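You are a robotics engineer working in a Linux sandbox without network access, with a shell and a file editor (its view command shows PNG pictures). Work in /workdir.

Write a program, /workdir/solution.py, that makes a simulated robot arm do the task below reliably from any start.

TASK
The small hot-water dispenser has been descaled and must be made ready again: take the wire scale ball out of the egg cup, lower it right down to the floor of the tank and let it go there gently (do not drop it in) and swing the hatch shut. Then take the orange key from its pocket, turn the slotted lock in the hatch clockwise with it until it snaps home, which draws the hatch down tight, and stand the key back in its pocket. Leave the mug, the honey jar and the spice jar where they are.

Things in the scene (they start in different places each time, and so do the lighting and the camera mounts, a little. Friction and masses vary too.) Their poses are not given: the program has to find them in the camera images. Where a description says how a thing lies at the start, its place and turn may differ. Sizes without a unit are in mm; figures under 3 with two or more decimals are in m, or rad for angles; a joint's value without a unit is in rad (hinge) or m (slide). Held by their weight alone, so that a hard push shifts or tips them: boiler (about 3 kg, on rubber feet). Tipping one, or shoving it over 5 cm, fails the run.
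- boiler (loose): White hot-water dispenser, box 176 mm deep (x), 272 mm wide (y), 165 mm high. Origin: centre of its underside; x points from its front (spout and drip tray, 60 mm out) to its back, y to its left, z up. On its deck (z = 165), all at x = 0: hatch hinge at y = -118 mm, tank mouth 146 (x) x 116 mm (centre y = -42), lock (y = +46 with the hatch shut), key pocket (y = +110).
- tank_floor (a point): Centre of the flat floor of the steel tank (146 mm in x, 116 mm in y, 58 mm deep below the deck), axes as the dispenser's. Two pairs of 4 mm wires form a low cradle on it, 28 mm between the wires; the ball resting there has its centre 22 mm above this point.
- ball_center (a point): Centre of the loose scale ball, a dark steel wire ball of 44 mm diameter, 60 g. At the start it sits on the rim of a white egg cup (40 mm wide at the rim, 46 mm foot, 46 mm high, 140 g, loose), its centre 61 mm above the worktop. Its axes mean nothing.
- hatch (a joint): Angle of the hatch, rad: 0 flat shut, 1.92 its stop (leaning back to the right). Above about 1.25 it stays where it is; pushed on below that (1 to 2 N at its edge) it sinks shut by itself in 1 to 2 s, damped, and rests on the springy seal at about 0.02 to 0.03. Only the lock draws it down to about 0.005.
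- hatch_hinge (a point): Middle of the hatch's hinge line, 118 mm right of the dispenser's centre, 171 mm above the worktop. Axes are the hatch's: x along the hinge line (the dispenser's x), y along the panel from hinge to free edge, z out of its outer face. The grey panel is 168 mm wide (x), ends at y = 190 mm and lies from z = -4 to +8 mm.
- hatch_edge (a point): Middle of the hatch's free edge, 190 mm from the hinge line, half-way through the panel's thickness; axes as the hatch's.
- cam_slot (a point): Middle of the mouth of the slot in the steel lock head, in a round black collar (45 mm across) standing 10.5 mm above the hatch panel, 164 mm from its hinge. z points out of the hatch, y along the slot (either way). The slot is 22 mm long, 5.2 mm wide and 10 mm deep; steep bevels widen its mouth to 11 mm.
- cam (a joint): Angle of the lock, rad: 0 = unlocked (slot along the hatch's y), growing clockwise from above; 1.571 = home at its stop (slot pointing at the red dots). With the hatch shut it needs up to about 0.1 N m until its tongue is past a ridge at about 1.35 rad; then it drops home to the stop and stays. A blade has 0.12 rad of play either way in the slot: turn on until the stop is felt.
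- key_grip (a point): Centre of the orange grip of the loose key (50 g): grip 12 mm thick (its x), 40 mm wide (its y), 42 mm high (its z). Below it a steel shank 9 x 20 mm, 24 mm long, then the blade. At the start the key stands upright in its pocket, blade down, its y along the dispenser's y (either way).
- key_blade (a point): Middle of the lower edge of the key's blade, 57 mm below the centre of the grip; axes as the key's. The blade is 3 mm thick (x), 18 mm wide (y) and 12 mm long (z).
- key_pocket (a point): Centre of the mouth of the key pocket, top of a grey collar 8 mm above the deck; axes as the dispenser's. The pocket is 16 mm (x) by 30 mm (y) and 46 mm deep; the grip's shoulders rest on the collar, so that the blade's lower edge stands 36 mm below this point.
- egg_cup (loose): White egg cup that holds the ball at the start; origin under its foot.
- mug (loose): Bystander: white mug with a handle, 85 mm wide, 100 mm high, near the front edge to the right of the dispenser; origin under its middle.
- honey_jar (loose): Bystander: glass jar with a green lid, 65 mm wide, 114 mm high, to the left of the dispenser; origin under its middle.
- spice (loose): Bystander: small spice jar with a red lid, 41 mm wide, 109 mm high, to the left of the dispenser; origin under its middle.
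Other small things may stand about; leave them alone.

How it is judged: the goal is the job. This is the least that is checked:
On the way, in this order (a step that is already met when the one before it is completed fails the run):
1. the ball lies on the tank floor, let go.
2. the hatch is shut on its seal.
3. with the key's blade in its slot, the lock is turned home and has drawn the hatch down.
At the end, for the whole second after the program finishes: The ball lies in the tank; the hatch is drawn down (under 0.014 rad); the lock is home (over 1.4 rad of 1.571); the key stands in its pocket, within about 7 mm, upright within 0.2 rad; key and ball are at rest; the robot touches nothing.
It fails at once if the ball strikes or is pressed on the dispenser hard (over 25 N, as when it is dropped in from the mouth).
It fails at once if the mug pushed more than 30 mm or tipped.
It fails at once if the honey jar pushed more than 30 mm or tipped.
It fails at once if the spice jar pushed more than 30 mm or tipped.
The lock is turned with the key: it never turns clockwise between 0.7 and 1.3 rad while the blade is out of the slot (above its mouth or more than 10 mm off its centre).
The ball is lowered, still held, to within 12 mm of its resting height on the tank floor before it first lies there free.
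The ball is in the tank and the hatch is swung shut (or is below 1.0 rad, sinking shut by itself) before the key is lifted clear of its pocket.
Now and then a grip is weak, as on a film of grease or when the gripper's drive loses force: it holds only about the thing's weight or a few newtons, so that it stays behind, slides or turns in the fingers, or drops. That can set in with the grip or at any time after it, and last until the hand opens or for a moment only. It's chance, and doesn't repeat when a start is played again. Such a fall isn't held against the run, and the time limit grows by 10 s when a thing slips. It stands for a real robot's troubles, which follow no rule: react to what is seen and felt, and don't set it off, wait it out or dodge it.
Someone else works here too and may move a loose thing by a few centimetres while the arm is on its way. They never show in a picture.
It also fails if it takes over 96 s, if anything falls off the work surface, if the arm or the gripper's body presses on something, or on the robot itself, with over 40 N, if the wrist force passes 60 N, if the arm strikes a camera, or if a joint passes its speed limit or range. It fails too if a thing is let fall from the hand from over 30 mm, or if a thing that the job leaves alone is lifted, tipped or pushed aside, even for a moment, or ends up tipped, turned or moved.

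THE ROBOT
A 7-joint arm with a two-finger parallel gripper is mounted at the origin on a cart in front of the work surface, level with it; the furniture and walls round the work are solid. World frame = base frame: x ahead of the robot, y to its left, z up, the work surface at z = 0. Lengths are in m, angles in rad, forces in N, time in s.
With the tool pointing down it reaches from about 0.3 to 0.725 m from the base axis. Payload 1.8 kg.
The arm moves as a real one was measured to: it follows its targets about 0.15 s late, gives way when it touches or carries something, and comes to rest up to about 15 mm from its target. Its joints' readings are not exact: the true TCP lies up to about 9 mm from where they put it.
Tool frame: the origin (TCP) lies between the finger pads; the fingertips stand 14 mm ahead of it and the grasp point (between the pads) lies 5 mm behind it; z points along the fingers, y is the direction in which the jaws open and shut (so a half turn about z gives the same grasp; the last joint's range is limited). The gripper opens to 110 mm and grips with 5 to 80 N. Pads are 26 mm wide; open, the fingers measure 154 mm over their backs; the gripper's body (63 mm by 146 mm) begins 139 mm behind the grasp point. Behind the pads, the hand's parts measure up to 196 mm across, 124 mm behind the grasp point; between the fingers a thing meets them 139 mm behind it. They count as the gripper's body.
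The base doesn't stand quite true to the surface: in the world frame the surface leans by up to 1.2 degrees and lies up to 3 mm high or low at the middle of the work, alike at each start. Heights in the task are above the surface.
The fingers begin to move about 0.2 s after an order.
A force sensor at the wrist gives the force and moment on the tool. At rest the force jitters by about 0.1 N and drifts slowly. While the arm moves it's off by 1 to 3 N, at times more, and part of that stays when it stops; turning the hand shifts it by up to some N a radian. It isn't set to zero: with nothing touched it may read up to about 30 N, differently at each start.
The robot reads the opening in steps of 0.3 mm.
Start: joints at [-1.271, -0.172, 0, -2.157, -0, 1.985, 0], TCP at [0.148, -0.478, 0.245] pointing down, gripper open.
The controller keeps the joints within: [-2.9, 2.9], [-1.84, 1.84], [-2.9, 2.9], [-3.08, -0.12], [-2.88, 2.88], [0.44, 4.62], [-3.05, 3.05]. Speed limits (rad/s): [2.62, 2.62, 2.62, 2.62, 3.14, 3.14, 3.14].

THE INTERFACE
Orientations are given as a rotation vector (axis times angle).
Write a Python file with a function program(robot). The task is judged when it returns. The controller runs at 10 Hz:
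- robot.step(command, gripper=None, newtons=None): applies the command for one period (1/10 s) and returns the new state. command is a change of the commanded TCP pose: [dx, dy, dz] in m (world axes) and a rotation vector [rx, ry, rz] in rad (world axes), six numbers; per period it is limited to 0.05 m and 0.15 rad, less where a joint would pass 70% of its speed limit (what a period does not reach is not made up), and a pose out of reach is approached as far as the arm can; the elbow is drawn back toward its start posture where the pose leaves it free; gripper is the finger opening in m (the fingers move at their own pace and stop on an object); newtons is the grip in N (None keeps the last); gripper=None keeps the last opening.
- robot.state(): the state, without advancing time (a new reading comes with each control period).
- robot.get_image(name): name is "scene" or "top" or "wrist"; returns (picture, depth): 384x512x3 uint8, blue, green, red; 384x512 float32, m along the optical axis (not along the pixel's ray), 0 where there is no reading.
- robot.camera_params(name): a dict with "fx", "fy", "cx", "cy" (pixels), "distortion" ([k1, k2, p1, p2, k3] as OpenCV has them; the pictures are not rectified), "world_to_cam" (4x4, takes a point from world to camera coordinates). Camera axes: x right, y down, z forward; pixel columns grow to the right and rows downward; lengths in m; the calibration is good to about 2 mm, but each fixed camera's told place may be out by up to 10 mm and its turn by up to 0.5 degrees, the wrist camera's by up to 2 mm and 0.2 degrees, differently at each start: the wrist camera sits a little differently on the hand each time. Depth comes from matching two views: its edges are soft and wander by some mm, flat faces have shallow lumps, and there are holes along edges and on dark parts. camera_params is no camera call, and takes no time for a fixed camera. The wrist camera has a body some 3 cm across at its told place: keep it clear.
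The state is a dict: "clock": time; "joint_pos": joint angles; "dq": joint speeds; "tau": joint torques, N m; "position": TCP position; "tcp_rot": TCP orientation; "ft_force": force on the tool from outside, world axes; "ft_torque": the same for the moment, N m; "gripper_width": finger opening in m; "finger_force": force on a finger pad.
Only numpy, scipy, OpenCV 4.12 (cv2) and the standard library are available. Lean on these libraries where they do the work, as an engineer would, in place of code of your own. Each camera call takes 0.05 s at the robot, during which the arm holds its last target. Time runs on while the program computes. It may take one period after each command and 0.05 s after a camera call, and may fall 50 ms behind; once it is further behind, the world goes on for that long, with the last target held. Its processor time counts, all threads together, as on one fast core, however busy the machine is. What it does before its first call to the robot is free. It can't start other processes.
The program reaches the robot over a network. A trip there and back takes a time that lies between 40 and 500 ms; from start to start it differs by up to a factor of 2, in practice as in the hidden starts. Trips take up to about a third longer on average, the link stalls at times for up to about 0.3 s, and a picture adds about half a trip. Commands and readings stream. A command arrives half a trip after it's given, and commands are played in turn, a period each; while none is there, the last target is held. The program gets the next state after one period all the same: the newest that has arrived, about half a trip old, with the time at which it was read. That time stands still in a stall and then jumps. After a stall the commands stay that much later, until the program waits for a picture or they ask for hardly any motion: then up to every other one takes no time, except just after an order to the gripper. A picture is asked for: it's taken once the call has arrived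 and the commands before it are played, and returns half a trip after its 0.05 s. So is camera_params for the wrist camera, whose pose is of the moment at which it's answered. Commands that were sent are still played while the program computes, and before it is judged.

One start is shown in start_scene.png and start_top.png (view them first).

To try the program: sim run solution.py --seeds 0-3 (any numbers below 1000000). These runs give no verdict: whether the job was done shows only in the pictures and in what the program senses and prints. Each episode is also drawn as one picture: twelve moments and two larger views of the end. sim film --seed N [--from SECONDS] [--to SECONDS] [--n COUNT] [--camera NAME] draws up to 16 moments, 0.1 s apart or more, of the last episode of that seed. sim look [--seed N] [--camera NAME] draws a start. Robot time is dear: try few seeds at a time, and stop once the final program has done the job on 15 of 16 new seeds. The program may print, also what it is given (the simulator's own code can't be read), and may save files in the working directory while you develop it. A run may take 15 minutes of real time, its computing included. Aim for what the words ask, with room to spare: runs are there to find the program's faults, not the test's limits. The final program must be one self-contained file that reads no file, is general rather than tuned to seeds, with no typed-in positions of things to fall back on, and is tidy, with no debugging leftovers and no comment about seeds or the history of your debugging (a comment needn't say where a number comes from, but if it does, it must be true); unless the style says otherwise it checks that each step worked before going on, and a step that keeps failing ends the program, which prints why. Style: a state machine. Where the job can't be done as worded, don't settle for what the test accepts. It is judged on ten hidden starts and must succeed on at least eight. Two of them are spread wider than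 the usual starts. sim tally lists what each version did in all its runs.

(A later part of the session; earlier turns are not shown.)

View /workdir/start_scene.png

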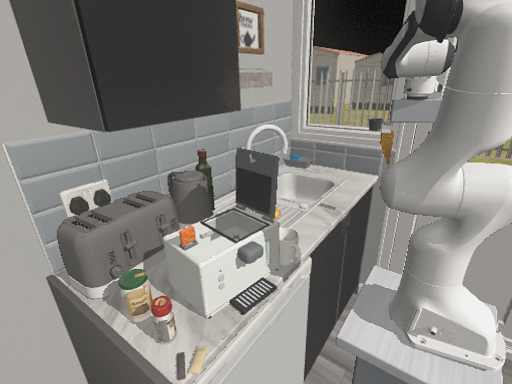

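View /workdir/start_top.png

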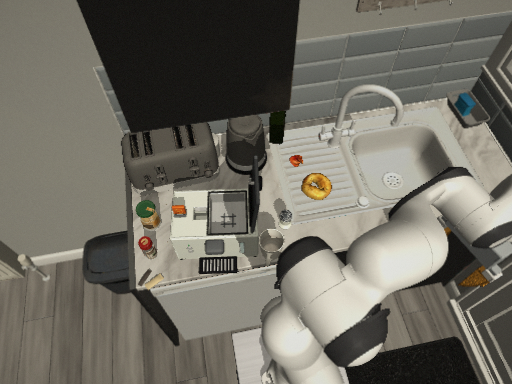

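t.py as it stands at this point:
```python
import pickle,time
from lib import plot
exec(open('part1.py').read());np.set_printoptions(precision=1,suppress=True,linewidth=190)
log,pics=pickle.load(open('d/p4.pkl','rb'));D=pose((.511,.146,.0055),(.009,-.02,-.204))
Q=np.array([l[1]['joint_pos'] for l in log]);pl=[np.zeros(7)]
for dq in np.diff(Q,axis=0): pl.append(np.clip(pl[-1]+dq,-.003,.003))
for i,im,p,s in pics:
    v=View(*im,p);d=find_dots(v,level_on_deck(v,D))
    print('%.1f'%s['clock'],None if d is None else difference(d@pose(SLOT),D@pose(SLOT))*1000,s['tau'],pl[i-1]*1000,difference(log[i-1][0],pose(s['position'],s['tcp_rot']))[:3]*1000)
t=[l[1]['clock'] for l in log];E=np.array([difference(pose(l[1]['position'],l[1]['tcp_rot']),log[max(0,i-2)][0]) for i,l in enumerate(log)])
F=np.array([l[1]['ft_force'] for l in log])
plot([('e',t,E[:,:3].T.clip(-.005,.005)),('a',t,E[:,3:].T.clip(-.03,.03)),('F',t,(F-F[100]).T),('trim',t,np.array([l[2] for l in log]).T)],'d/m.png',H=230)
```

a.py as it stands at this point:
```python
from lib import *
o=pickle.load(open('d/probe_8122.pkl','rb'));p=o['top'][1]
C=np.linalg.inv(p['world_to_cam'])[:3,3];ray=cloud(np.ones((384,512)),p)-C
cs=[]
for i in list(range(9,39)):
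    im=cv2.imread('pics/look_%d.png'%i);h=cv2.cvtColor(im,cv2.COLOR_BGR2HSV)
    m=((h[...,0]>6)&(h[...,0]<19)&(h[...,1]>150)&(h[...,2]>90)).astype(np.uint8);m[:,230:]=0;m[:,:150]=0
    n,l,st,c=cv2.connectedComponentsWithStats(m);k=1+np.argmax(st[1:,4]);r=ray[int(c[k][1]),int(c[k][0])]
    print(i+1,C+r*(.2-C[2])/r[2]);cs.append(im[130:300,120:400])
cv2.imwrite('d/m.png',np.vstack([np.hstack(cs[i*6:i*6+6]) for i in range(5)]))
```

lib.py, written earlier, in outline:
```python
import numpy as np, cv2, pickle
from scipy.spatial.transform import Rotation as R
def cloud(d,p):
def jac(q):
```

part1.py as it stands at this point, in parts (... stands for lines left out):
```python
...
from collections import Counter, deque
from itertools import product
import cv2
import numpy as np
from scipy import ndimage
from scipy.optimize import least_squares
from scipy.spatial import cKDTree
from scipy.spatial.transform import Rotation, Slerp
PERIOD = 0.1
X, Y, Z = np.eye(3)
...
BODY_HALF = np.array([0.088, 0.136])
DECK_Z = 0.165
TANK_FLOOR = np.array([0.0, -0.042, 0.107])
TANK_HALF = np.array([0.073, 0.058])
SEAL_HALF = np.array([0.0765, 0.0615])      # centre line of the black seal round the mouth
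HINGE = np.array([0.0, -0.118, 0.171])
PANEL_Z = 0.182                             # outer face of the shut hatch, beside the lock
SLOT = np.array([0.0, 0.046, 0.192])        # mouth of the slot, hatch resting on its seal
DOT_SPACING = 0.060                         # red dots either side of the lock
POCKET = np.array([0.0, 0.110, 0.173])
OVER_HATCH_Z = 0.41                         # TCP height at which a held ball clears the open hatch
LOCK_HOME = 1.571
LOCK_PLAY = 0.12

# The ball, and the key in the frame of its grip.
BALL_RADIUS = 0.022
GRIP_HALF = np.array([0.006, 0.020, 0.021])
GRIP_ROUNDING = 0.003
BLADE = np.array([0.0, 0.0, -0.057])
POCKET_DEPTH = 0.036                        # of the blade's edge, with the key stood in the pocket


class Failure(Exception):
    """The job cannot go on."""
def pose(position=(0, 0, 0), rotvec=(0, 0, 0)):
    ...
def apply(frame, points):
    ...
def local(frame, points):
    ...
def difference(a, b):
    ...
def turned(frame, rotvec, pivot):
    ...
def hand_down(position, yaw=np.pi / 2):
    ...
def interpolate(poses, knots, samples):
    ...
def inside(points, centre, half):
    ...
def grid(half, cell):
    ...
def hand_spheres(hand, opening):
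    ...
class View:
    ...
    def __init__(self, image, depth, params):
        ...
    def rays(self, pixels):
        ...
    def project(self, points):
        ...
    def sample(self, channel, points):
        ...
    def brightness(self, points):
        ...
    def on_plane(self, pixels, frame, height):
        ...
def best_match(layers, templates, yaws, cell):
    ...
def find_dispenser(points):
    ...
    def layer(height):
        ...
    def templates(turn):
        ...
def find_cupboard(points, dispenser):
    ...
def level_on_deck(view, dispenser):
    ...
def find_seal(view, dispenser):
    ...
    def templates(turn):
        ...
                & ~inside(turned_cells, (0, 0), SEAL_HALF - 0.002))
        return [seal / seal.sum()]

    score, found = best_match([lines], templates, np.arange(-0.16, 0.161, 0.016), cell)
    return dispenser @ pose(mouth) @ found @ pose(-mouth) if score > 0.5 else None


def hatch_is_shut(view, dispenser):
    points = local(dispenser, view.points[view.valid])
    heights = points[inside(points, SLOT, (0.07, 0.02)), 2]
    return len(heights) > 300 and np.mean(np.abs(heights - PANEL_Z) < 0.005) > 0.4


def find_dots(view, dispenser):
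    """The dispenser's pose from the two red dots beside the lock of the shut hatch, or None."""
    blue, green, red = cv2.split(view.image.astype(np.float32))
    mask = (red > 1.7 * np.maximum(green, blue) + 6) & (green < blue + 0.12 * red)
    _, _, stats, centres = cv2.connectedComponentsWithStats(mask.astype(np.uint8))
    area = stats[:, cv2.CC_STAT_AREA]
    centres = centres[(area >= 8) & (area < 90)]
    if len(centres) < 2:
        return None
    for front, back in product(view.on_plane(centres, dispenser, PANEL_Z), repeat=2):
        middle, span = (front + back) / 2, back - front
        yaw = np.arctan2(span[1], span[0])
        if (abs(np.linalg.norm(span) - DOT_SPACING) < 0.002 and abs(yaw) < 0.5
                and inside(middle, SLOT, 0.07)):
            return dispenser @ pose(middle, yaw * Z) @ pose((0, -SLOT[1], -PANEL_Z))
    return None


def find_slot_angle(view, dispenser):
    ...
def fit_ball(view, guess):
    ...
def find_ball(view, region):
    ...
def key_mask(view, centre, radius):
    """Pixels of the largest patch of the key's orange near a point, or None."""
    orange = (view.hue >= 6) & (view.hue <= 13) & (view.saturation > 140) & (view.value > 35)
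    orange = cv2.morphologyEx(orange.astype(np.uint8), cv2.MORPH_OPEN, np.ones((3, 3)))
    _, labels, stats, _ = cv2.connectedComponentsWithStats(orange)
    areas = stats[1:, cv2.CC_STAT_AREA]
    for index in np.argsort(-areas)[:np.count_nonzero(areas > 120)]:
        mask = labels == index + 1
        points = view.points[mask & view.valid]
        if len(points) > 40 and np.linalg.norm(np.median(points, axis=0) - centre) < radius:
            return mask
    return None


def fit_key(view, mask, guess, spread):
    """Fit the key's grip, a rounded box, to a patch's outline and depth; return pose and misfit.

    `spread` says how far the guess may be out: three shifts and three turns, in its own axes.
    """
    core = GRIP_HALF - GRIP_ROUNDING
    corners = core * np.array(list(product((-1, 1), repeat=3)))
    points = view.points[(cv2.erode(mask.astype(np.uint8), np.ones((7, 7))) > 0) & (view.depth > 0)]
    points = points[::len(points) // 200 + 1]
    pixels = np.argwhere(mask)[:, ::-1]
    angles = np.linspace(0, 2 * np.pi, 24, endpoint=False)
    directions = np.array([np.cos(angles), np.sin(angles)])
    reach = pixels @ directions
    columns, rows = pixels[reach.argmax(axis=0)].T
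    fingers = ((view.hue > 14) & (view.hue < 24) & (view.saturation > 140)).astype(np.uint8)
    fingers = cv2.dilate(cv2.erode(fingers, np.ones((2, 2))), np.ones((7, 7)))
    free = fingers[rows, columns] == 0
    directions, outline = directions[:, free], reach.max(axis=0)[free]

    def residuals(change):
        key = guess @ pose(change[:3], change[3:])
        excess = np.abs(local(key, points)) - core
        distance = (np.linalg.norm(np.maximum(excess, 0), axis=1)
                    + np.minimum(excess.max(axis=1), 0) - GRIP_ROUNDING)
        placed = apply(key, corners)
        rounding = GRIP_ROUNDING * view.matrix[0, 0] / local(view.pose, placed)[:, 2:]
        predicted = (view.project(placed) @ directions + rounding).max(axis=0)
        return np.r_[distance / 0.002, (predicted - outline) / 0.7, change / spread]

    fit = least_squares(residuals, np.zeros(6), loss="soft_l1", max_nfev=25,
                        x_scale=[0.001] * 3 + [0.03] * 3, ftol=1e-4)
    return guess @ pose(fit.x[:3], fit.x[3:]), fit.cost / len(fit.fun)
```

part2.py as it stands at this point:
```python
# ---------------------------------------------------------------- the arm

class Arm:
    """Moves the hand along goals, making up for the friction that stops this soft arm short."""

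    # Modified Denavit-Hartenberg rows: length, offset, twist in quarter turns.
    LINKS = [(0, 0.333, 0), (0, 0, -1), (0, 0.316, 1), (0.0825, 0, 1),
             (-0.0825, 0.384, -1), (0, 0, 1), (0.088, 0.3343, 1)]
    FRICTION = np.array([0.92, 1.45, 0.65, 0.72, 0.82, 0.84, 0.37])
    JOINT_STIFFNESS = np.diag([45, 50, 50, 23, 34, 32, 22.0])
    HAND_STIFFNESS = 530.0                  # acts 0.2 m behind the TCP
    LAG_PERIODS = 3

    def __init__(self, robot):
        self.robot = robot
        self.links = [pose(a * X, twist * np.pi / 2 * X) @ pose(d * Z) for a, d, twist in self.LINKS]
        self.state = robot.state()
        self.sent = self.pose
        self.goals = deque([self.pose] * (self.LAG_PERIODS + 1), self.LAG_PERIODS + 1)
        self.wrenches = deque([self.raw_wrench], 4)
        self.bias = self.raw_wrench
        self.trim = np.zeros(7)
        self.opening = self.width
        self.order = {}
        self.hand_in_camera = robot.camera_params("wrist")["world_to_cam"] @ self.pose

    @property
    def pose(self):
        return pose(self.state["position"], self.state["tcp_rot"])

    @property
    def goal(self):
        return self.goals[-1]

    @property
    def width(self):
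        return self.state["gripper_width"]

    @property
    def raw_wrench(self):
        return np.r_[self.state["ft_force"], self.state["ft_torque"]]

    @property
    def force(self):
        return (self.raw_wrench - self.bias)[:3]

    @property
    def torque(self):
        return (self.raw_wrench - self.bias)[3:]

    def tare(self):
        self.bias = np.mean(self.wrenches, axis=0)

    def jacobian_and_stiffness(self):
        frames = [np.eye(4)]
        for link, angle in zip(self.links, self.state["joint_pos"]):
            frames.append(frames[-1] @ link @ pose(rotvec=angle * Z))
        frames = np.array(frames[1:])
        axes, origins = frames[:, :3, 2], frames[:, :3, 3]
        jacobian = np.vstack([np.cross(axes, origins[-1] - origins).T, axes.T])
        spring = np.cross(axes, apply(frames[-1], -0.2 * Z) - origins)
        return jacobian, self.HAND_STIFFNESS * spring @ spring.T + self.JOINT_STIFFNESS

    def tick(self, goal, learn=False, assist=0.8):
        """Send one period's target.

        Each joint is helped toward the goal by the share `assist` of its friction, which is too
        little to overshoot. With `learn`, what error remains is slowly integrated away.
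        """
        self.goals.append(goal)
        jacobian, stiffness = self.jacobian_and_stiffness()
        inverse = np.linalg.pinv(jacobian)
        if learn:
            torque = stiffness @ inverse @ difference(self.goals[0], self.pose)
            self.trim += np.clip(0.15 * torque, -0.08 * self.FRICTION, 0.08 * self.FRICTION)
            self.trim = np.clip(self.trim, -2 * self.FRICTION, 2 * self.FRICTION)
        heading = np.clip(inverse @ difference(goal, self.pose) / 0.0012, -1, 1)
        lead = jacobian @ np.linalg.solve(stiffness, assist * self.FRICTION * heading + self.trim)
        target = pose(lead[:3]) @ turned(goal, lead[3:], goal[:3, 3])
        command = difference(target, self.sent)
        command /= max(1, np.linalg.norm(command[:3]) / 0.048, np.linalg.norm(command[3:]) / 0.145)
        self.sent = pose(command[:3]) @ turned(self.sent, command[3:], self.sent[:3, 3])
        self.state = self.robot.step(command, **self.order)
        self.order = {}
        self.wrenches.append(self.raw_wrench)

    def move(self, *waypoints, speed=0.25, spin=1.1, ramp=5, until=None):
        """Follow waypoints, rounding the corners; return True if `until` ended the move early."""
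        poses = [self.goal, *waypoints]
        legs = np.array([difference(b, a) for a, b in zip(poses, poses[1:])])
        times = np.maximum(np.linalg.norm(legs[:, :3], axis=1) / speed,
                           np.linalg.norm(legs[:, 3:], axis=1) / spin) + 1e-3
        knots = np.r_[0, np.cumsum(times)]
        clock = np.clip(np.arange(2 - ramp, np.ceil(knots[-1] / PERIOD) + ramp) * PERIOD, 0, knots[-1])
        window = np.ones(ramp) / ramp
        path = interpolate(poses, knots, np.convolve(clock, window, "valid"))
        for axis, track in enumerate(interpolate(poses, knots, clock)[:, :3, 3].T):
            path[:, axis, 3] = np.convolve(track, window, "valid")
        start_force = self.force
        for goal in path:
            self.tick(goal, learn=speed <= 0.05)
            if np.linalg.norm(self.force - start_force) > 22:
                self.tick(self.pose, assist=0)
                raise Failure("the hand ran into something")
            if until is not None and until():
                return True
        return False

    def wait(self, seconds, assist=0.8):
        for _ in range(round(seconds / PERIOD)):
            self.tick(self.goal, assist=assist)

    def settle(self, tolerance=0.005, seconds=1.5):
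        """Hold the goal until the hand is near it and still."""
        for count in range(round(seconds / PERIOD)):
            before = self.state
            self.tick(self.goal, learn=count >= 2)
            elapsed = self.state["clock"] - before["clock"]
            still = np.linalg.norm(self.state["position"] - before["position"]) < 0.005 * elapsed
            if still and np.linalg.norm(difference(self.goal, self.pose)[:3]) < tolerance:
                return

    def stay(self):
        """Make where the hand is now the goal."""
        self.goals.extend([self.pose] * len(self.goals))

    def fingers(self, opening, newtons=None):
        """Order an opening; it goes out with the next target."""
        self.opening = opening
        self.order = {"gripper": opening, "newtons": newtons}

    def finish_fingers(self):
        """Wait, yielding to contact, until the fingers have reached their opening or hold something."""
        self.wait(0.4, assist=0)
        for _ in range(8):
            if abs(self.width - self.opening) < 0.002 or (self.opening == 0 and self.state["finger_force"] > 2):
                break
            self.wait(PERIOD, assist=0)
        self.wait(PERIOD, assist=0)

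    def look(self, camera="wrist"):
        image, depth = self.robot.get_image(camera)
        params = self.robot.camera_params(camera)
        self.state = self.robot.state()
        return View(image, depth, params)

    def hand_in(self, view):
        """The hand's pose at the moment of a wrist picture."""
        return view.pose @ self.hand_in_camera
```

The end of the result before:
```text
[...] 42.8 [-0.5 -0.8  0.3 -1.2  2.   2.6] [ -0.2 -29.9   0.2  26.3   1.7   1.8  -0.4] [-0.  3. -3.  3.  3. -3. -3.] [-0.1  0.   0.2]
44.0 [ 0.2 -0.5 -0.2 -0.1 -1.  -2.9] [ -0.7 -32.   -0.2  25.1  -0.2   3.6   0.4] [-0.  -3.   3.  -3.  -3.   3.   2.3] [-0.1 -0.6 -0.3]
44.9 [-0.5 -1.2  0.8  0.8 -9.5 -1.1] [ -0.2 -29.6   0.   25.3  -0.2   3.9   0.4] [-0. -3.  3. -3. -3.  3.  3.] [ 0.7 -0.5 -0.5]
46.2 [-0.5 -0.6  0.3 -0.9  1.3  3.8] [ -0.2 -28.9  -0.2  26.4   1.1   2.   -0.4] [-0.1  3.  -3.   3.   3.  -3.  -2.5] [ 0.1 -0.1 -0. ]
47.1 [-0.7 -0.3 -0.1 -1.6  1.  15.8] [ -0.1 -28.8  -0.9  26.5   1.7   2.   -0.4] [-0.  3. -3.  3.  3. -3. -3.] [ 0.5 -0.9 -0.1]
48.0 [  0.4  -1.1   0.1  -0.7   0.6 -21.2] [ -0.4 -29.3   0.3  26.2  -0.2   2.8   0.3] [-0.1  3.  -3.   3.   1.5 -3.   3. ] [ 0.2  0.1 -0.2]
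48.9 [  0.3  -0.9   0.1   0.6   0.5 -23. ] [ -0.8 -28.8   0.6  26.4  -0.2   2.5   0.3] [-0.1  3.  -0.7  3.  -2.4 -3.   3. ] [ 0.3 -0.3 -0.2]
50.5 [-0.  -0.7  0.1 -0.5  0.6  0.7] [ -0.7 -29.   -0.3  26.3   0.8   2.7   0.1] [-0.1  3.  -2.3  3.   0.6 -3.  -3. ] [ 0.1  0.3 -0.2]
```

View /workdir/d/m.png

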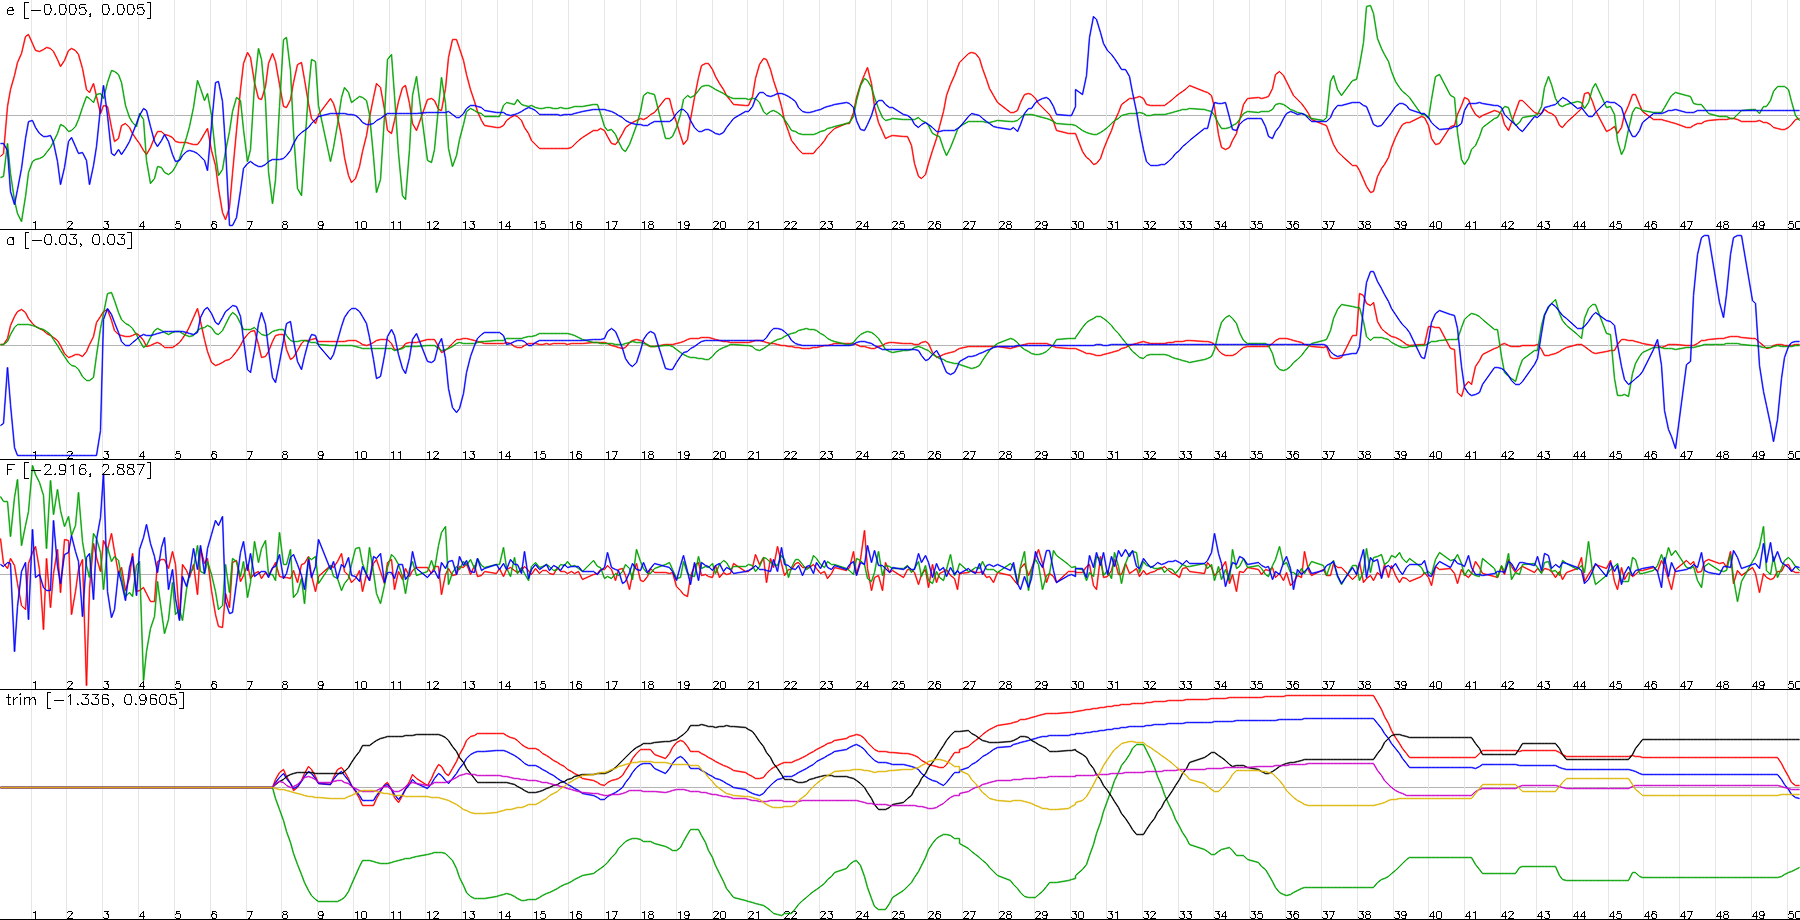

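```bash
cd /workdir; cat > t.py <<'E'
import pickle,time
src=open('part1.py').read()
exec(src);np.set_printoptions(precision=1,suppress=True,linewidth=190)
D=pose((.511,.1453,.0055),(.009,-.02,-.204))
PP=[p for p in pickle.load(open('d/p3.pkl','rb'))[1] if p[0]=='wrist'];P4=pickle.load(open('d/p4.pkl','rb'))[1]
for sel in ('(view.depth > 0)]','view.valid]','(view.depth > 0)&(cv2.morphologyEx(cv2.medianBlur(view.depth,3),cv2.MORPH_GRADIENT,np.ones((5,5)))<.004)]'):
  exec(src.replace('(view.depth > 0)]',sel))
  for GRIP_ROUNDING in (.002,.003,.004,.005):
    out=[]
    for i,p in [(0,P4[2]),(0,P4[7]),(0,P4[11])]+list(enumerate(PP))[5:]:
        v=View(*p[1],p[2]);H=pose(p[3]['position'],p[3]['tcp_rot'])
        g=D@pose(POCKET+.021*Z) if i<8 else H@np.linalg.inv(H7)@D@pose(POCKET+.021*Z)
        if i==7:H7=H
        k,c=fit_key(v,key_mask(v,g[:3,3],.06),g,np.array([.02]*3+[.3]*3));e=difference(np.linalg.inv(g)@k,np.eye(4))*1e3;out.append([e[1],e[2],e[3],c*100])
    out=np.array(out);print(GRIP_ROUNDING,out[:,2].round(),out[:3].mean(0),out[3:].mean(0))
p=[p for p in pickle.load(open('d/p2.pkl','rb'))[1] if p[0]=='wrist']
cv2.imwrite('d/m.png',np.hstack([cv2.resize(i,None,fx=10,fy=10,interpolation=2) for i in (p[2][1][0][45:105,300:350],p[3][1][0][30:90,280:330],PP[1][1][0][35:95,295:345])]))
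E
python3 t.py
```

View /workdir/d/m.png

```text
0.002 [ -15.   23.  -18. -123. -110.  -70.  -58.  -40.  -42.  -45.  -37.] [-0.7 -0.8 -3.2 23.1] [  1.2  -0.2 -65.6  14.3]
0.003 [ -3.  21.  -7. -88. -84. -50. -39. -24. -31. -31. -22.] [-0.4 -0.8  3.4 16.1] [  1.3  -0.3 -46.1  10.3]
0.004 [ -5.  10.  -2. -65. -52. -34. -23.  -9. -17. -17.  -4.] [-0.2 -0.7  1.  10. ] [  1.4  -0.3 -27.7   6.7]
0.005 [ -1.   4.   1. -38. -16. -17.  -9.   6.  -4.  -2.  11.] [-0.  -0.5  1.1  6.4] [ 1.6 -0.2 -8.5  5. ]
0.002 [  -7.   30.   -9. -120.  -95.  -62.  -62.  -50.  -45.  -44.  -35.] [-0.6 -0.8  4.5 22.3] [  1.1  -0.2 -63.9  14.5]
0.003 [ -4.  23.  -4. -94. -73. -44. -42. -34. -30. -31. -18.] [-0.3 -0.8  4.8 15.9] [  1.2  -0.3 -45.5  10.4]
0.004 [  3.  11.  -3. -66. -47. -29. -26. -18. -15. -17.   1.] [-0.2 -0.7  3.5 10.1] [  1.4  -0.3 -27.1   6.8]
0.005 [  5.   4.   1. -38. -15. -15. -10.   2.  -2.  -1.  17.] [-0.  -0.5  3.5  6.6] [ 1.6 -0.2 -7.8  5.1]
0.002 [  -4.   13.  -14. -128.  -98.  -68.  -70.  -67.  -60.  -68.  -51.] [-0.7 -0.6 -1.4 21.7] [  1.4  -0.1 -76.4  14.5]
0.003 [  -1.   20.   -3. -107.  -72.  -38.  -43.  -41.  -45.  -46.  -37.] [-0.3 -0.6  5.2 15.1] [  1.4  -0.2 -53.6  10.2]
0.004 [  5.  12.  -4. -82. -47. -23. -21. -15. -23. -31. -12.] [-0.2 -0.5  4.5  9.7] [  1.5  -0.2 -31.8   6.5]
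0.005 [  7.   4.  -0. -52. -13.  -1.   1.   7.  -5.  -3.   5.] [-0.  -0.4  3.4  6.6] [ 1.6 -0.2 -7.7  5. ]
```

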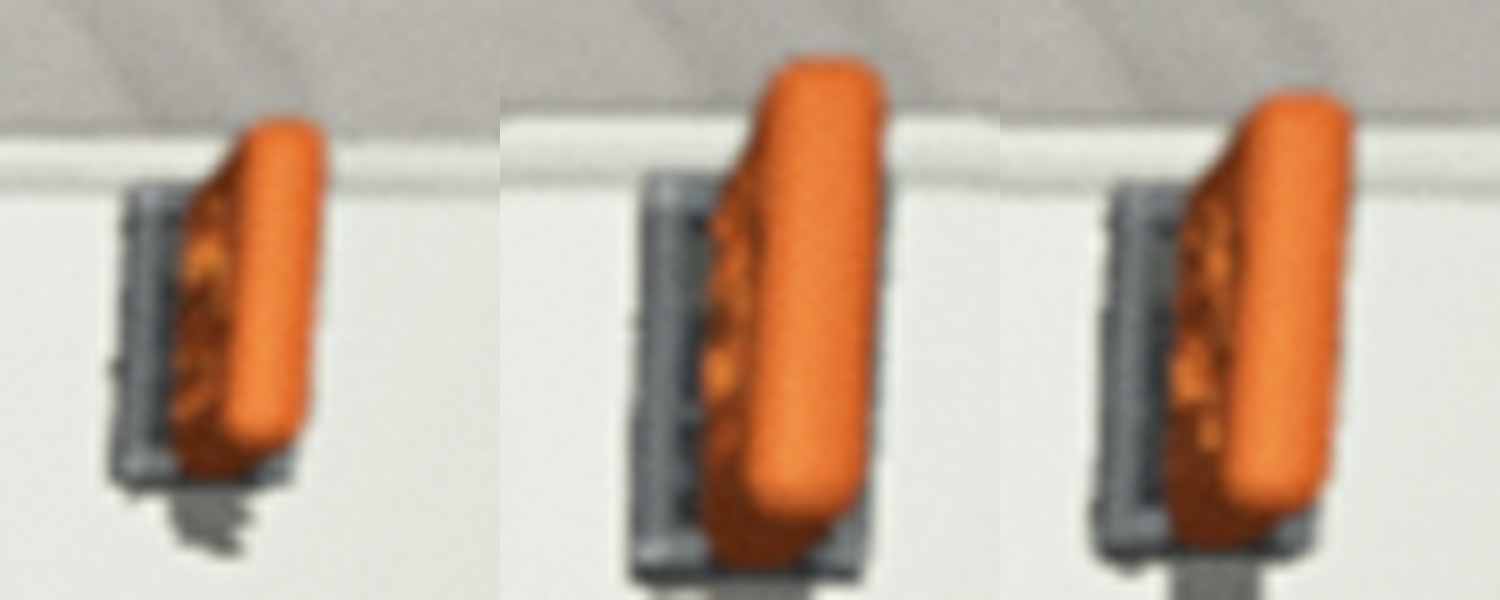

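```bash
cd /workdir; python3 - <<'E'
s=open('part1.py').read()
s=s.replace("GRIP_ROUNDING = 0.003","GRIP_ROUNDING = 0.005")
a=s.index("def hatch_is_shut");b=s.index("def find_dots")
s=s[:a]+'''def hatch_is_shut(view, dispenser):
    """Whether the panel either side of the lock is seen where the shut hatch has it."""
    cells = grid(0.008, 0.002) + (0, SLOT[1] + 0.008, PANEL_Z)
    panel = apply(dispenser, np.vstack([cells - 0.05 * X, cells + 0.05 * X]))
    gap = view.sample(view.depth, panel) - local(view.pose, panel)[..., 2]
    return abs(np.median(gap)) < 0.004


'''+s[b:]
t=open('part2.py').read()
t=t.replace('''/ 0.0012, -1, 1)
''','''/ 0.0012, -1, 1)
        # While the elbow is being drawn back, joints 1 and 3 are sliding and need no help.
        heading[[0, 2]] *= np.clip(1 - abs(self.state["joint_pos"][2]) / 0.05, 0.1, 0.8)
''')
u='''# ---------------------------------------------------------------- the state machine

class Job:
    """Each state is a method that does one step, checks it, and returns the next state."""

    MAX_VISITS = 5
    BALL_OPENING, BALL_NEWTONS = 0.076, 30
    KEY_OPENING, KEY_NEWTONS = 0.044, 45
    KEY_GRASP = hand_down((0, 0, 0))        # the hand in the frame of the key's grip

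    def __init__(self, robot):
        self.arm = Arm(robot)
        self.dispenser = None               # pose in the world
        self.cupboard = None                # x of its front, z of its underside
        self.surroundings = None            # points round the hatch, from the fixed cameras
        self.ball = None                    # centre in the world
        self.ball_grasp = None              # pose of the hand
        self.key = None                     # pose in the world, while it is not held
        self.key_in_hand = None
        self.lock_angle = 0.0
        self.trouble = ""

    def run(self):
        visits = Counter()
        state = self.survey
        while state is not None:
            name = state.__name__
            visits[name] += 1
            if visits[name] > self.MAX_VISITS:
                raise Failure(f"{name} keeps failing: {self.trouble}")
            print(f"{self.arm.state['clock']:5.1f} s  {name}")
            state = state()

    def recover(self, trouble, state):
        self.trouble = trouble
        print(f"         {trouble}")
        return state

    # Getting about

    def over(self, x, y, z):
        """Hand pose at a point of the dispenser's frame, jaws along its x, camera to its left."""
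        return self.dispenser @ hand_down((x, y, z))

    def cupboard_overlap(self, hand):
        front, underside = self.cupboard
        centres, radii = hand_spheres(hand, self.arm.opening)
        high = centres[:, 2] + radii > underside - 0.025
        return np.max(centres[high, 0] + radii[high] + 0.012 - front, initial=0)

    def lean_for(self, hands, pivot):
        """The least lean toward the robot, about a pivot, that keeps poses off the cupboard."""
        for angle in np.arange(0, 0.2, 0.01):
            lean = turned(np.eye(4), -angle * Y, pivot)
            if all(self.cupboard_overlap(lean @ hand) == 0 for hand in hands):
                break
        return lean

    def pulled_in(self, hand):
        """The pose moved toward the robot until it is well clear of the cupboard."""
        return pose(-self.cupboard_overlap(pose(0.015 * X) @ hand) * X) @ hand

    def behind_hatch(self, hand):
        return local(self.dispenser, hand[:3, 3])[1] < HINGE[1]

    def overhead(self, hand):
        """A pose higher than the open hatch, from which the hand can come down to `hand`."""
        x, y, _ = local(self.dispenser, hand[:3, 3])
        y = min(y, -0.31) if self.behind_hatch(hand) else y
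        yaw = np.arctan2(hand[1, 0], hand[0, 0])
        return self.pulled_in(hand_down(apply(self.dispenser, (x, y, OVER_HATCH_Z)), yaw))

    def route(self, goal):
        """Waypoints to a goal, over the open hatch if that stands between."""
        if self.behind_hatch(self.arm.goal) == self.behind_hatch(goal):
            return [goal]
        return [self.overhead(self.arm.goal), self.overhead(goal), goal]

    def back_off(self, distance, speed=0.15, until=None):
        return self.arm.move(self.arm.goal @ pose(-distance * Z), speed=speed, ramp=3, until=until)

    def feel_toward(self, goal, speed, newtons):
        """Move down to a goal, but stop and return True when something pushes back."""
        self.arm.tare()
        touched = self.arm.move(goal, speed=speed, ramp=3, until=lambda: self.arm.force[2] > newtons)
        if touched:
            self.arm.stay()
        return touched

    def still_view(self):
        self.arm.settle()
        return self.arm.look()

    def survey(self):
        views = [self.arm.look(camera) for camera in ("top", "scene")]
        clouds = [view.points[view.valid] for view in views]
        points = np.vstack(clouds)
        self.dispenser = find_dispenser(clouds[0])
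        if self.dispenser is None:
            self.dispenser = find_dispenser(points)
        if self.dispenser is None:
            return self.recover("the dispenser is not in view", self.survey)
        self.cupboard = np.mean([find_cupboard(cloud, self.dispenser) for cloud in clouds], axis=0)
        self.surroundings = points[inside(local(self.dispenser, points), HINGE, (0.2, 0.3))]
        return self.seek_ball

    # The ball

    def in_tank(self, ball):
        centre = local(self.dispenser, ball)
        return inside(centre, TANK_FLOOR, TANK_HALF) and centre[2] < DECK_Z - BALL_RADIUS

    def ball_gone(self):
        return self.arm.width < 1.6 * BALL_RADIUS

    def spot_ball(self, view):
        def on_worktop(points):
            reach = np.hypot(points[:, 0], points[:, 1])
            return (points[:, 2] > 0) & (points[:, 2] < 0.21) & (reach > 0.3) & (reach < 0.75)

        self.ball = find_ball(view, on_worktop)
        return self.ball is not None

    def plan_ball_grasp(self, view):
        """Choose the hand's turn and lean with the most room; return that room."""
        seen = view.points[::2, ::2][view.valid[::2, ::2]]
        in_tool = local(self.arm.hand_in(view), seen)
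        seen = seen[~(inside(in_tool, (0, 0), (0.06, 0.12)) & (in_tool[:, 2] < 0.025))]
        points = np.vstack([cloud[np.linalg.norm(cloud - self.ball, axis=1) > radius]
                            for cloud, radius in ((seen, 0.031), (self.surroundings, 0.055))])
        points = points[points[:, 2] > self.ball[2] - 0.008]
        tree = cKDTree(np.unique(np.round(points / 0.006), axis=0) * 0.006)
        ample = 0.025

        def room(hand):
            hover = hand @ pose(-0.07 * Z)
            way = [[self.arm.goal, *self.route(hover)][-2], hover, hand, hover, self.overhead(hover)]
            spheres = [hand_spheres(p, self.BALL_OPENING) for p in
                       interpolate(way, range(5), [0.5, 0.75, 1, 1.5, 2, 3.2, 3.4, 3.6])]
            centres, radii = map(np.concatenate, zip(*spheres))
            return min(ample, (tree.query(centres, distance_upper_bound=0.09)[0] - radii).min())

        leans = [0 * X, 0.17 * X, -0.17 * Y, 0.34 * X, -0.17 * X, 0.3 * X - 0.2 * Y, -0.4 * Y]
        yaws = [1.4, 1.1, 1.7, 0.8, 2.0, 0.5, 0.2, -0.1, -0.4, -0.7, -1.0]
        most = -np.inf
        for lean, yaw in product(leans, yaws):
            hand = turned(hand_down(self.ball, yaw), lean, self.ball)
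            free = room(hand)
            if free > most + 0.002:
                most, self.ball_grasp = free, hand
            if most > ample - 0.003:
                break
        return most

    def seek_ball(self):
        """Look along the worktop from a few places, the nearest first."""
        x, y = self.dispenser[:2, 3]
        lookouts = [hand_down((x - 0.07, y - 0.47, 0.27), 0.6), hand_down((x, y - 0.42, 0.41), 0),
                    self.over(-0.03, -0.06, 0.41), self.over(-0.03, 0.12, 0.41)]
        self.arm.fingers(self.BALL_OPENING)
        while lookouts:
            lookouts.sort(key=lambda hand: np.linalg.norm(hand[:3, 3] - self.arm.goal[:3, 3]))
            self.arm.move(*self.route(self.pulled_in(lookouts.pop(0))), speed=0.3)
            view = self.still_view()
            if self.spot_ball(view):
                if self.plan_ball_grasp(view) > 0:
                    return self.take_ball
                if self.in_tank(self.ball):
                    return self.recover("the ball fell into the tank, out of reach", self.shut_hatch)
                raise Failure("there is no room for the hand round the ball")
        raise Failure("the ball is nowhere to be seen")

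    def take_ball(self):
        arm = self.arm
        expected = self.ball
        arm.move(*self.route(self.ball_grasp @ pose(-0.07 * Z)))
        view = self.still_view()
        if not self.spot_ball(view):
            self.back_off(0.08)
            return self.recover("the ball is no longer there", self.seek_ball)
        if np.linalg.norm(self.ball - expected) > 0.012:
            state = self.take_ball if self.plan_ball_grasp(view) > 0 else self.seek_ball
            return self.recover("the ball has moved", state)
        grasp = pose(self.ball - expected) @ self.ball_grasp
        if self.feel_toward(grasp, 0.07, 5):
            self.back_off(0.07)
            return self.recover("a finger met something beside the ball", self.seek_ball)
        centre = fit_ball(self.still_view(), self.ball)
        if centre is not None:
            arm.move(pose(centre - self.ball) @ grasp, speed=0.04, ramp=1)
        arm.settle(0.0012, 1.0)
        arm.fingers(0.052, self.BALL_NEWTONS)
        arm.wait(0.2)
        arm.fingers(0)
        arm.finish_fingers()
        if self.ball_gone() or self.back_off(0.07, speed=0.08, until=self.ball_gone):
            arm.fingers(self.BALL_OPENING)
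            arm.finish_fingers()
            self.ball_grasp = grasp
            return self.recover("the ball did not come with the hand", self.take_ball)
        return self.carry_ball

    def carry_ball(self):
        lookout = self.pulled_in(self.over(0, TANK_FLOOR[1] + 0.005, 0.30))
        if self.arm.move(*self.route(lookout), ramp=6, until=self.ball_gone):
            return self.ball_dropped
        found = find_seal(self.still_view(), self.dispenser)
        if found is None:
            self.resurvey_dispenser()
            return self.recover("the tank is not where it was", self.carry_ball)
        self.dispenser = found
        return self.lower_ball

    def resurvey_dispenser(self):
        view = self.arm.look("scene")
        found = find_dispenser(view.points[view.valid])
        if found is not None:
            self.dispenser = found

    def ball_dropped(self):
        self.arm.stay()
        self.arm.move(self.overhead(self.arm.goal))
        self.arm.wait(1.0)
        return self.recover("the ball slipped out of the fingers", self.seek_ball)

    def lower_ball(self):
        arm = self.arm
        hand = self.over(*(TANK_FLOOR + BALL_RADIUS * Z))
        hand = self.lean_for([hand, hand @ pose(-0.15 * Z)], hand[:3, 3]) @ hand
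        if arm.move(hand @ pose(-0.08 * Z), hand @ pose(-0.025 * Z), speed=0.14, until=self.ball_gone):
            return self.ball_dropped
        view = self.still_view()
        centre = fit_ball(view, arm.pose[:3, 3])
        in_hand = np.zeros(3) if centre is None else local(arm.hand_in(view), centre)
        self.feel_toward(hand @ pose(0.008 * Z - in_hand), 0.02, 2)
        if self.ball_gone():
            return self.ball_dropped
        height = local(self.dispenser, apply(arm.pose, in_hand))[2] - TANK_FLOOR[2] - BALL_RADIUS
        if height > 0.007:
            self.back_off(0.08)
            return self.recover("the ball stopped above the tank floor", self.carry_ball)
        arm.fingers(0.064)
        arm.finish_fingers()
        self.back_off(0.10)
        if not (self.spot_ball(self.still_view()) and self.in_tank(self.ball)):
            return self.recover("the ball is not seen in the tank", self.seek_ball)
        return self.shut_hatch

    # The hatch

    def shut_hatch(self):
        """Push the hatch from behind with closed fingers until it sinks by itself."""
        arm = self.arm
        start, behind, pushed = (self.pulled_in(self.over(-0.05, y, z)) for y, z in
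                                 ((-0.24, OVER_HATCH_Z), (-0.23, 0.335), (-0.015, 0.32)))
        arm.fingers(0)
        arm.move(self.overhead(arm.goal), start, behind, speed=0.3, ramp=4)
        arm.move(pushed, speed=0.11)
        arm.fingers(0.07)
        arm.move(self.pulled_in(self.over(0, 0.012, 0.33)))
        for _ in range(8):
            if hatch_is_shut(arm.look(), self.dispenser):
                return self.inspect
            arm.wait(0.3)
        self.resurvey_dispenser()
        return self.recover("the hatch did not shut", self.shut_hatch)

    # The key and the lock

    @property
    def locked(self):
        return self.lock_angle > LOCK_HOME - 0.12

    def read_lock(self, view):
        """Update the dispenser's pose and the lock's angle; return whether the lock was seen."""
        found = find_dots(view, level_on_deck(view, self.dispenser))
        angle = None if found is None else find_slot_angle(view, found)
        if angle is not None:
            self.dispenser, self.lock_angle = found, angle
        return angle is not None

    def key_gone(self):
        return self.arm.width < GRIP_HALF[0]

    def key_has_slipped(self, view):
        """Measure how the key sits in the fingers; return whether that is far from how it was taken."""
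        hand = self.arm.hand_in(view)
        mask = key_mask(view, hand[:3, 3], 0.05)
        if mask is None:
            return True
        spread = np.array([0.002, 0.02, 0.02, 0.5, 0.003, 0.003])
        key, _ = fit_key(view, mask, hand @ self.key_in_hand, spread)
        self.key_in_hand = np.linalg.inv(hand) @ key
        slip = difference(self.KEY_GRASP @ self.key_in_hand, np.eye(4))
        return np.linalg.norm(slip[:3]) > 0.007 or np.linalg.norm(slip[3:]) > 0.12

    def hand_for_blade(self, blade):
        """The hand's pose that brings the held key's blade to the given pose."""
        return blade @ pose(-BLADE) @ np.linalg.inv(self.key_in_hand)

    def blade_height(self, place):
        """Height of the held key's blade above a point of the dispenser."""
        return local(self.dispenser, apply(self.arm.pose @ self.key_in_hand, BLADE))[2] - place[2]

    def key_angle(self):
        """The held key's turn, measured as the lock's angle is."""
        across = self.dispenser[:3, :3].T @ (self.arm.pose @ self.key_in_hand)[:3, 0]
        return -np.arctan2(across[1], across[0])

    def about_key(self, hand, turn=0.0, lift=0.0):
        """A hand pose turned clockwise about the held key's axis, and lifted along it."""
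        return hand @ self.key_in_hand @ pose(lift * Z, -turn * Z) @ np.linalg.inv(self.key_in_hand)

    def inspect(self):
        """With an empty hand, look at the lock and the key and decide what is left to do."""
        self.arm.fingers(0.07)
        self.arm.move(self.pulled_in(self.over(0, 0.015, 0.275)))
        view = self.still_view()
        if not self.read_lock(view):
            self.arm.move(self.pulled_in(self.over(0, -0.03, 0.32)))
            self.read_lock(self.still_view())
            return self.recover("the lock is not in view", self.inspect)
        home = self.dispenser @ pose(POCKET - POCKET_DEPTH * Z - BLADE)
        mask = key_mask(view, home[:3, 3], 0.035)
        if mask is None:
            raise Failure("the key is not in its pocket")
        self.key, _ = fit_key(view, mask, home, np.array([0.005] * 3 + [0.02, 0.01, 0.2]))
        return None if self.locked else self.take_key

    def take_key(self):
        arm = self.arm
        arm.fingers(self.KEY_OPENING)
        grasp = self.key @ self.KEY_GRASP
        grasp = self.lean_for([grasp, grasp @ pose(-0.06 * Z)], apply(self.key, -0.03 * Z)) @ grasp
        arm.move(grasp @ pose(-0.055 * Z))
        arm.settle(0.003)
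        if self.feel_toward(grasp, 0.05, 5):
            self.back_off(0.06)
            return self.recover("a finger met something beside the key", self.inspect)
        arm.settle(0.0015, 1.0)
        arm.fingers(0.022, self.KEY_NEWTONS)
        arm.wait(0.2)
        arm.fingers(0)
        arm.finish_fingers()
        self.key_in_hand = np.linalg.inv(self.KEY_GRASP)
        self.back_off(0.02, speed=0.05)
        if self.key_has_slipped(arm.look()) or self.key_gone():
            self.feel_toward(grasp, 0.03, 3)
            return self.recover("the key did not come with the hand", self.let_go_of_key)
        return self.check_lock

    def check_lock(self):
        """Hold the key just short of the lock, where the camera sees them both."""
        arm = self.arm
        lookout = self.hand_for_blade(self.dispenser @ pose(SLOT + (0, -0.022, 0.014)))
        raised = self.about_key(arm.goal, lift=max(0, 0.016 - self.blade_height(SLOT)))
        arm.move(raised, self.pulled_in(lookout), speed=0.11, ramp=3, until=self.key_gone)
        view = self.still_view()
        if self.key_gone():
            return self.recover("the key slipped out of the fingers", self.let_go_of_key)
        seen = self.read_lock(view)
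        if self.key_has_slipped(view):
            return self.recover("the key has shifted in the fingers", self.return_key)
        if not seen:
            arm.move(pose(0.04 * Z - 0.04 * self.dispenser[:3, 1]) @ arm.goal)
            self.read_lock(self.still_view())
            return self.recover("the lock is not in view", self.check_lock)
        return self.return_key if self.locked else self.insert_key

    def insert_key(self):
        arm = self.arm
        slot = self.dispenser @ pose(SLOT, -self.lock_angle * Z)
        hand = self.hand_for_blade(slot)
        sweep = np.linspace(0, LOCK_HOME + LOCK_PLAY - self.lock_angle, 8)
        hand = self.lean_for([self.about_key(hand, turn, 0.015) for turn in sweep], slot[:3, 3]) @ hand
        arm.move(self.about_key(hand, lift=0.008), speed=0.06, ramp=3)
        arm.settle(0.001)
        self.feel_toward(self.about_key(hand, lift=-0.012), 0.02, 2)
        if self.press_into_slot():
            return self.turn_key
        return self.recover("the blade did not enter the slot", self.withdraw_key)

    def press_into_slot(self):
        """Bear down lightly, wiggling the key if it is held up; return whether it went home."""
        arm = self.arm
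        hand = arm.goal
        for count in range(36):
            if count > 2 and arm.force[2] > 2 and self.blade_height(SLOT) < -0.0095:
                return True
            if self.blade_height(SLOT) < -0.018:
                break
            hand = self.about_key(hand, lift=np.clip(0.0003 * (arm.force[2] - 4.5), -0.002, 0.002))
            phase = 0.5 * max(0, count - 10)
            wiggle = pose((0.009 * np.sin(phase), 0.004 * np.sin(phase / 2), 0),
                          0.06 * np.sin(1.5 * phase) * Z)
            arm.tick(hand @ wiggle, assist=0)
        return False

    def turn_key(self):
        """Turn briskly to just short of the stop, then slowly until the stop is felt."""
        arm = self.arm

        def lifted_out():
            return self.blade_height(SLOT) > -0.005

        def at_stop():
            return arm.torque[2] > 0.25 or lifted_out()

        if self.key_has_slipped(arm.look()) or lifted_out():
            return self.recover("the key shifted as it was pressed in", self.withdraw_key)
        brisk = LOCK_HOME + 0.03 - self.key_angle()
        if not arm.move(self.about_key(arm.goal, brisk), spin=0.7, assist=0, until=lifted_out):
            arm.tare()
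            arm.move(self.about_key(arm.goal, 0.25), spin=0.12, ramp=1, assist=0, until=at_stop)
        arm.stay()
        arm.move(self.about_key(arm.goal, -LOCK_PLAY), spin=0.5, ramp=2, assist=0)
        return self.withdraw_key

    def withdraw_key(self):
        arm = self.arm
        arm.stay()
        seated = arm.goal @ self.key_in_hand
        arm.move(self.about_key(arm.goal, lift=0.018), speed=0.04, ramp=3)
        arm.wait(0.2)
        if self.key_has_slipped(arm.look()) and self.blade_height(SLOT) < -0.003 and not self.key_gone():
            arm.fingers(0.022)
            arm.finish_fingers()
            self.feel_toward(seated @ self.KEY_GRASP, 0.04, 4)
            arm.settle(0.002, 0.6)
            arm.fingers(0)
            arm.finish_fingers()
            self.key_in_hand = np.linalg.inv(self.KEY_GRASP)
            return self.recover("the key stayed behind in the slot", self.withdraw_key)
        return self.check_lock

    def return_key(self):
        arm = self.arm
        pocket = self.dispenser @ pose(POCKET)
        hand = self.hand_for_blade(pocket)
        stroke = [self.about_key(hand, lift=lift) for lift in (-POCKET_DEPTH, 0.03)]
        pocket = self.lean_for(stroke, apply(pocket, -0.012 * Z)) @ pocket
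        arm.move(*(self.hand_for_blade(pocket @ pose(lift * Z)) for lift in (0.033, 0.012)),
                 speed=0.11, ramp=3, until=self.key_gone)
        self.key_has_slipped(self.still_view())
        if self.key_gone():
            return self.recover("the key slipped out of the fingers", self.let_go_of_key)
        arm.move(self.hand_for_blade(pocket @ pose(0.008 * Z)), speed=0.05, ramp=2)
        arm.settle(0.0015, 1.0)
        if not self.feel_toward(self.hand_for_blade(pocket @ pose(-0.028 * Z)), 0.045, 4):
            self.feel_toward(self.hand_for_blade(pocket @ pose(-0.042 * Z)), 0.02, 2)
        if self.blade_height(POCKET) > 0.01 - POCKET_DEPTH:
            return self.recover("the key did not go into its pocket", self.check_lock)
        return self.let_go_of_key

    def let_go_of_key(self):
        self.arm.fingers(0.022)
        self.arm.wait(0.2, assist=0)
        self.arm.fingers(self.KEY_OPENING)
        self.arm.finish_fingers()
        self.back_off(0.06)
        return self.inspect


def program(robot):
    try:
        Job(robot).run()
        print("Done: the ball is in the tank, the hatch is locked and the key is in its pocket.")
    except Failure as failure:
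        print(f"Stopped: {failure}.")
'''
t=t.replace("ramp=5, until=None","ramp=5, assist=0.8, until=None").replace("self.tick(goal, learn=speed <= 0.05)","self.tick(goal, learn=speed <= 0.05, assist=assist)")
t=t.replace('''            before = self.state
            self.tick(self.goal, learn=count >= 2)
            elapsed = self.state["clock"] - before["clock"]
            still = np.linalg.norm(self.state["position"] - before["position"]) < 0.005 * elapsed
            if still and''','''            before, then = self.pose, self.state["clock"]
            self.tick(self.goal, learn=count >= 2)
            moved = np.linalg.norm(difference(self.pose, before) * (1, 1, 1, 0.2, 0.2, 0.2))
            still = count >= 1 and moved < 0.005 * (self.state["clock"] - then)
            if still and''')
open('solution.py','w').write(s+t+u)
E
cat > hook.py <<'E'

import pickle, traceback
_program=program
def program(robot):
    log=[];pics=[];cur={}
    np.set_printoptions(precision=1,suppress=True,linewidth=200)
    tk=Arm.tick;lk=Arm.look;init=Job.__init__;ks=Job.key_has_slipped;rl=Job.read_lock;pb=Job.plan_ball_grasp;lf=Job.lean_for;ps=Job.press_into_slot
    def tick(a,g,**k): tk(a,g,**k);log.append((g,a.state,a.trim.copy(),a.bias))
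    def look(a,c='wrist'):
        v=lk(a,c);j=cur['j'];pics.append((c,a.state['clock'],v.image,v.depth.copy(),dict(fx=v.matrix[0,0],fy=v.matrix[1,1],cx=v.matrix[0,2],cy=v.matrix[1,2],distortion=v.distortion,world_to_cam=np.linalg.inv(v.pose)),j.dispenser,a.pose));return v
    def i2(j,r): init(j,r);cur['j']=j
    def k2(j,v): r=ks(j,v);print('      inhand',difference(j.KEY_GRASP@j.key_in_hand,np.eye(4))[:4]*1e3);return r
    def r2(j,v): d=j.dispenser;r=rl(j,v);print('      lock %.2f'%j.lock_angle,difference(j.dispenser@pose(SLOT),d@pose(SLOT))*1e3);return r
    def p2(j,v): r=pb(j,v);g=j.ball_grasp;print('      room %.3f'%r,j.ball*1e3,'yaw %.1f'%np.arctan2(g[1,0],g[0,0]),g[:3,2]*100,'D',difference(j.dispenser,np.eye(4))[[0,1,5]]*1e3,j.cupboard*1e3);return r
    def l2(j,*a):
        r=lf(j,*a)
        if r[2,0]>0: print('      lean %.2f'%r[2,0])
        return r
    def s2(j): t=j.arm.state['clock'];h=j.blade_height(SLOT);r=ps(j);print('      press %.1f -> %.1f in %.1fs'%(h*1e3,j.blade_height(SLOT)*1e3,j.arm.state['clock']-t),j.arm.force);return r
    Arm.tick=tick;Arm.look=look;Job.__init__=i2;Job.key_has_slipped=k2;Job.read_lock=r2;Job.plan_ball_grasp=p2;Job.lean_for=l2;Job.press_into_slot=s2
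    name='d/r_%d.pkl'%(abs(robot.state()['ft_force'][0])*1000);print(name)
    try: _program(robot)
    except Exception: print(traceback.format_exc())
    finally: pickle.dump((log,pics),open(name,'wb'))
E
cat > go.sh <<'E'
cat solution.py hook.py > dev.py; sim run dev.py --seeds $1
E
cat > v.py <<'E'
import sys,pickle
from lib import plot
exec(open('solution.py').read())
log,pics=pickle.load(open('d/r_%s.pkl'%sys.argv[1],'rb'));t0,t1=map(float,sys.argv[2:4]) if len(sys.argv)>2 else (0,999)
log=[l for l in log if t0<=l[1]['clock']<=t1]
t=[l[1]['clock'] for l in log];E=np.array([difference(pose(l[1]['position'],l[1]['tcp_rot']),log[max(0,i-2)][0]) for i,l in enumerate(log)])
F=np.array([l[1]['ft_force'] for l in log]);T=np.array([l[1]['ft_torque'] for l in log])
plot([('e',t,E[:,:3].T.clip(-.006,.006)),('F',t,(F-np.median(F,0)).T),('Tz',t,T[:,2]-np.median(T[:,2])),('z',t,[l[1]['position'][2] for l in log]),('g',t,[[l[1]['gripper_width']*1000 for l in log],[l[1]['finger_force'] for l in log]])],'d/m.png',H=170)
W=[cv2.putText(p[2][60:330,96:416].copy(),'%.1f'%p[1],(5,20),0,.6,(0,255,255),2) for p in pics if p[0]=='wrist' and t0<=p[1]<=t1];W+=[W[0]*0]*(-len(W)%6)
cv2.imwrite('d/m2.png',np.vstack([np.hstack(W[i:i+6]) for i in range(0,len(W),6)]))
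E
sh go.sh 0-1
```

```text
seed 0: ran (59.86 s, 0.4 s of it while the program computed)
  peaks (forces smoothed over 0.04 s; joint_speed as a share of its limit): {'wrist_N': 4.69, 'joint_speed': 0.38}
  printed:
    d/r_8122.pkl
      0.0 s  survey
      0.3 s  seek_ball
          room 0.025 [ 414.9 -382.7   58.7] yaw 1.4 [   0.   -0. -100.] D [ 500.  150. -200.] [622.3 466.9]
      3.7 s  take_ball
     10.2 s  carry_ball
     16.0 s  lower_ball
     22.7 s  shut_hatch
     28.0 s  inspect
          lock 0.29 [-1.6  1.2 -0.3  0.2 -1.1 12.3]
     29.8 s  take_key
          inhand [ 0.5 -0.1  1.7 -0.3]
     35.7 s  check_lock
          lock 0.28 [ 0.8  0.1 -0.1  0.9 -1.6  0.1]
          inhand [ 0.9  0.3  1.5 11.2]
     37.8 s  insert_key
          lean 0.01
          press -10.4 -> -10.4 in 0.3s [-0.5 -0.2  2.3]
     41.2 s  turn_key
          inhand [  1.    0.1   1.7 -10. ]
     46.2 s  withdraw_key
          inhand [ 0.7  0.1  1.4 -4.4]
     47.4 s  check_lock
          lock 1.57 [-0.8  0.3  0.3 -0.3  1.2  5.6]
          inhand [ 0.9  0.4  1.5 15.1]
     50.2 s  return_key
          inhand [ 0.8 -0.1  1.5  8.2]
     55.1 s  let_go_of_key
     56.6 s  inspect
          lock 1.58 [ 0.8 -0.1  0.5 -0.1 -0.2 -4.7]
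    Done: the ball is in the tank, the hatch is locked and the key is in its pocket.
seed 1: ran (44.89 s, 0.46 s of it while the program computed)
  peaks (forces smoothed over 0.04 s; joint_speed as a share of its limit): {'wrist_N': 4.87, 'joint_speed': 0.29}
  printed:
    d/r_2467.pkl
      0.0 s  survey
      0.3 s  seek_ball
          room 0.025 [ 418.2 -183.3   56. ] yaw 1.4 [   0.   -0. -100.] D [485. 215. 200.] [622.9 460.8]
      3.7 s  take_ball
     10.3 s  carry_ball
     14.8 s  lower_ball
     21.6 s  shut_hatch
     26.9 s  inspect
          lock 0.00 [0. 0. 0. 0. 0. 0.]
          lock 0.00 [0. 0. 0. 0. 0. 0.]
             the lock is not in view
     30.2 s  inspect
          lock 0.00 [0. 0. 0. 0. 0. 0.]
          lock 0.00 [0. 0. 0. 0. 0. 0.]
             the lock is not in view
     33.5 s  inspect
          lock 0.00 [0. 0. 0. 0. 0. 0.]
          lock 0.00 [0. 0. 0. 0. 0. 0.]
             the lock is not in view
     36.8 s  inspect
          lock 0.00 [0. 0. 0. 0. 0. 0.]
          lock 0.00 [0. 0. 0. 0. 0. 0.]
             the lock is not in view
     40.2 s  inspect
          lock 0.00 [0. 0. 0. 0. 0. 0.]
          lock 0.00 [0. 0. 0. 0. 0. 0.]
             the lock is not in view
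    Stopped: inspect keeps failing: the lock is not in view.
seed 0 drawn, picture: /workdir/pics/film_6_0.png
seed 1 drawn, picture: /workdir/pics/film_6_1.png
2 run
```

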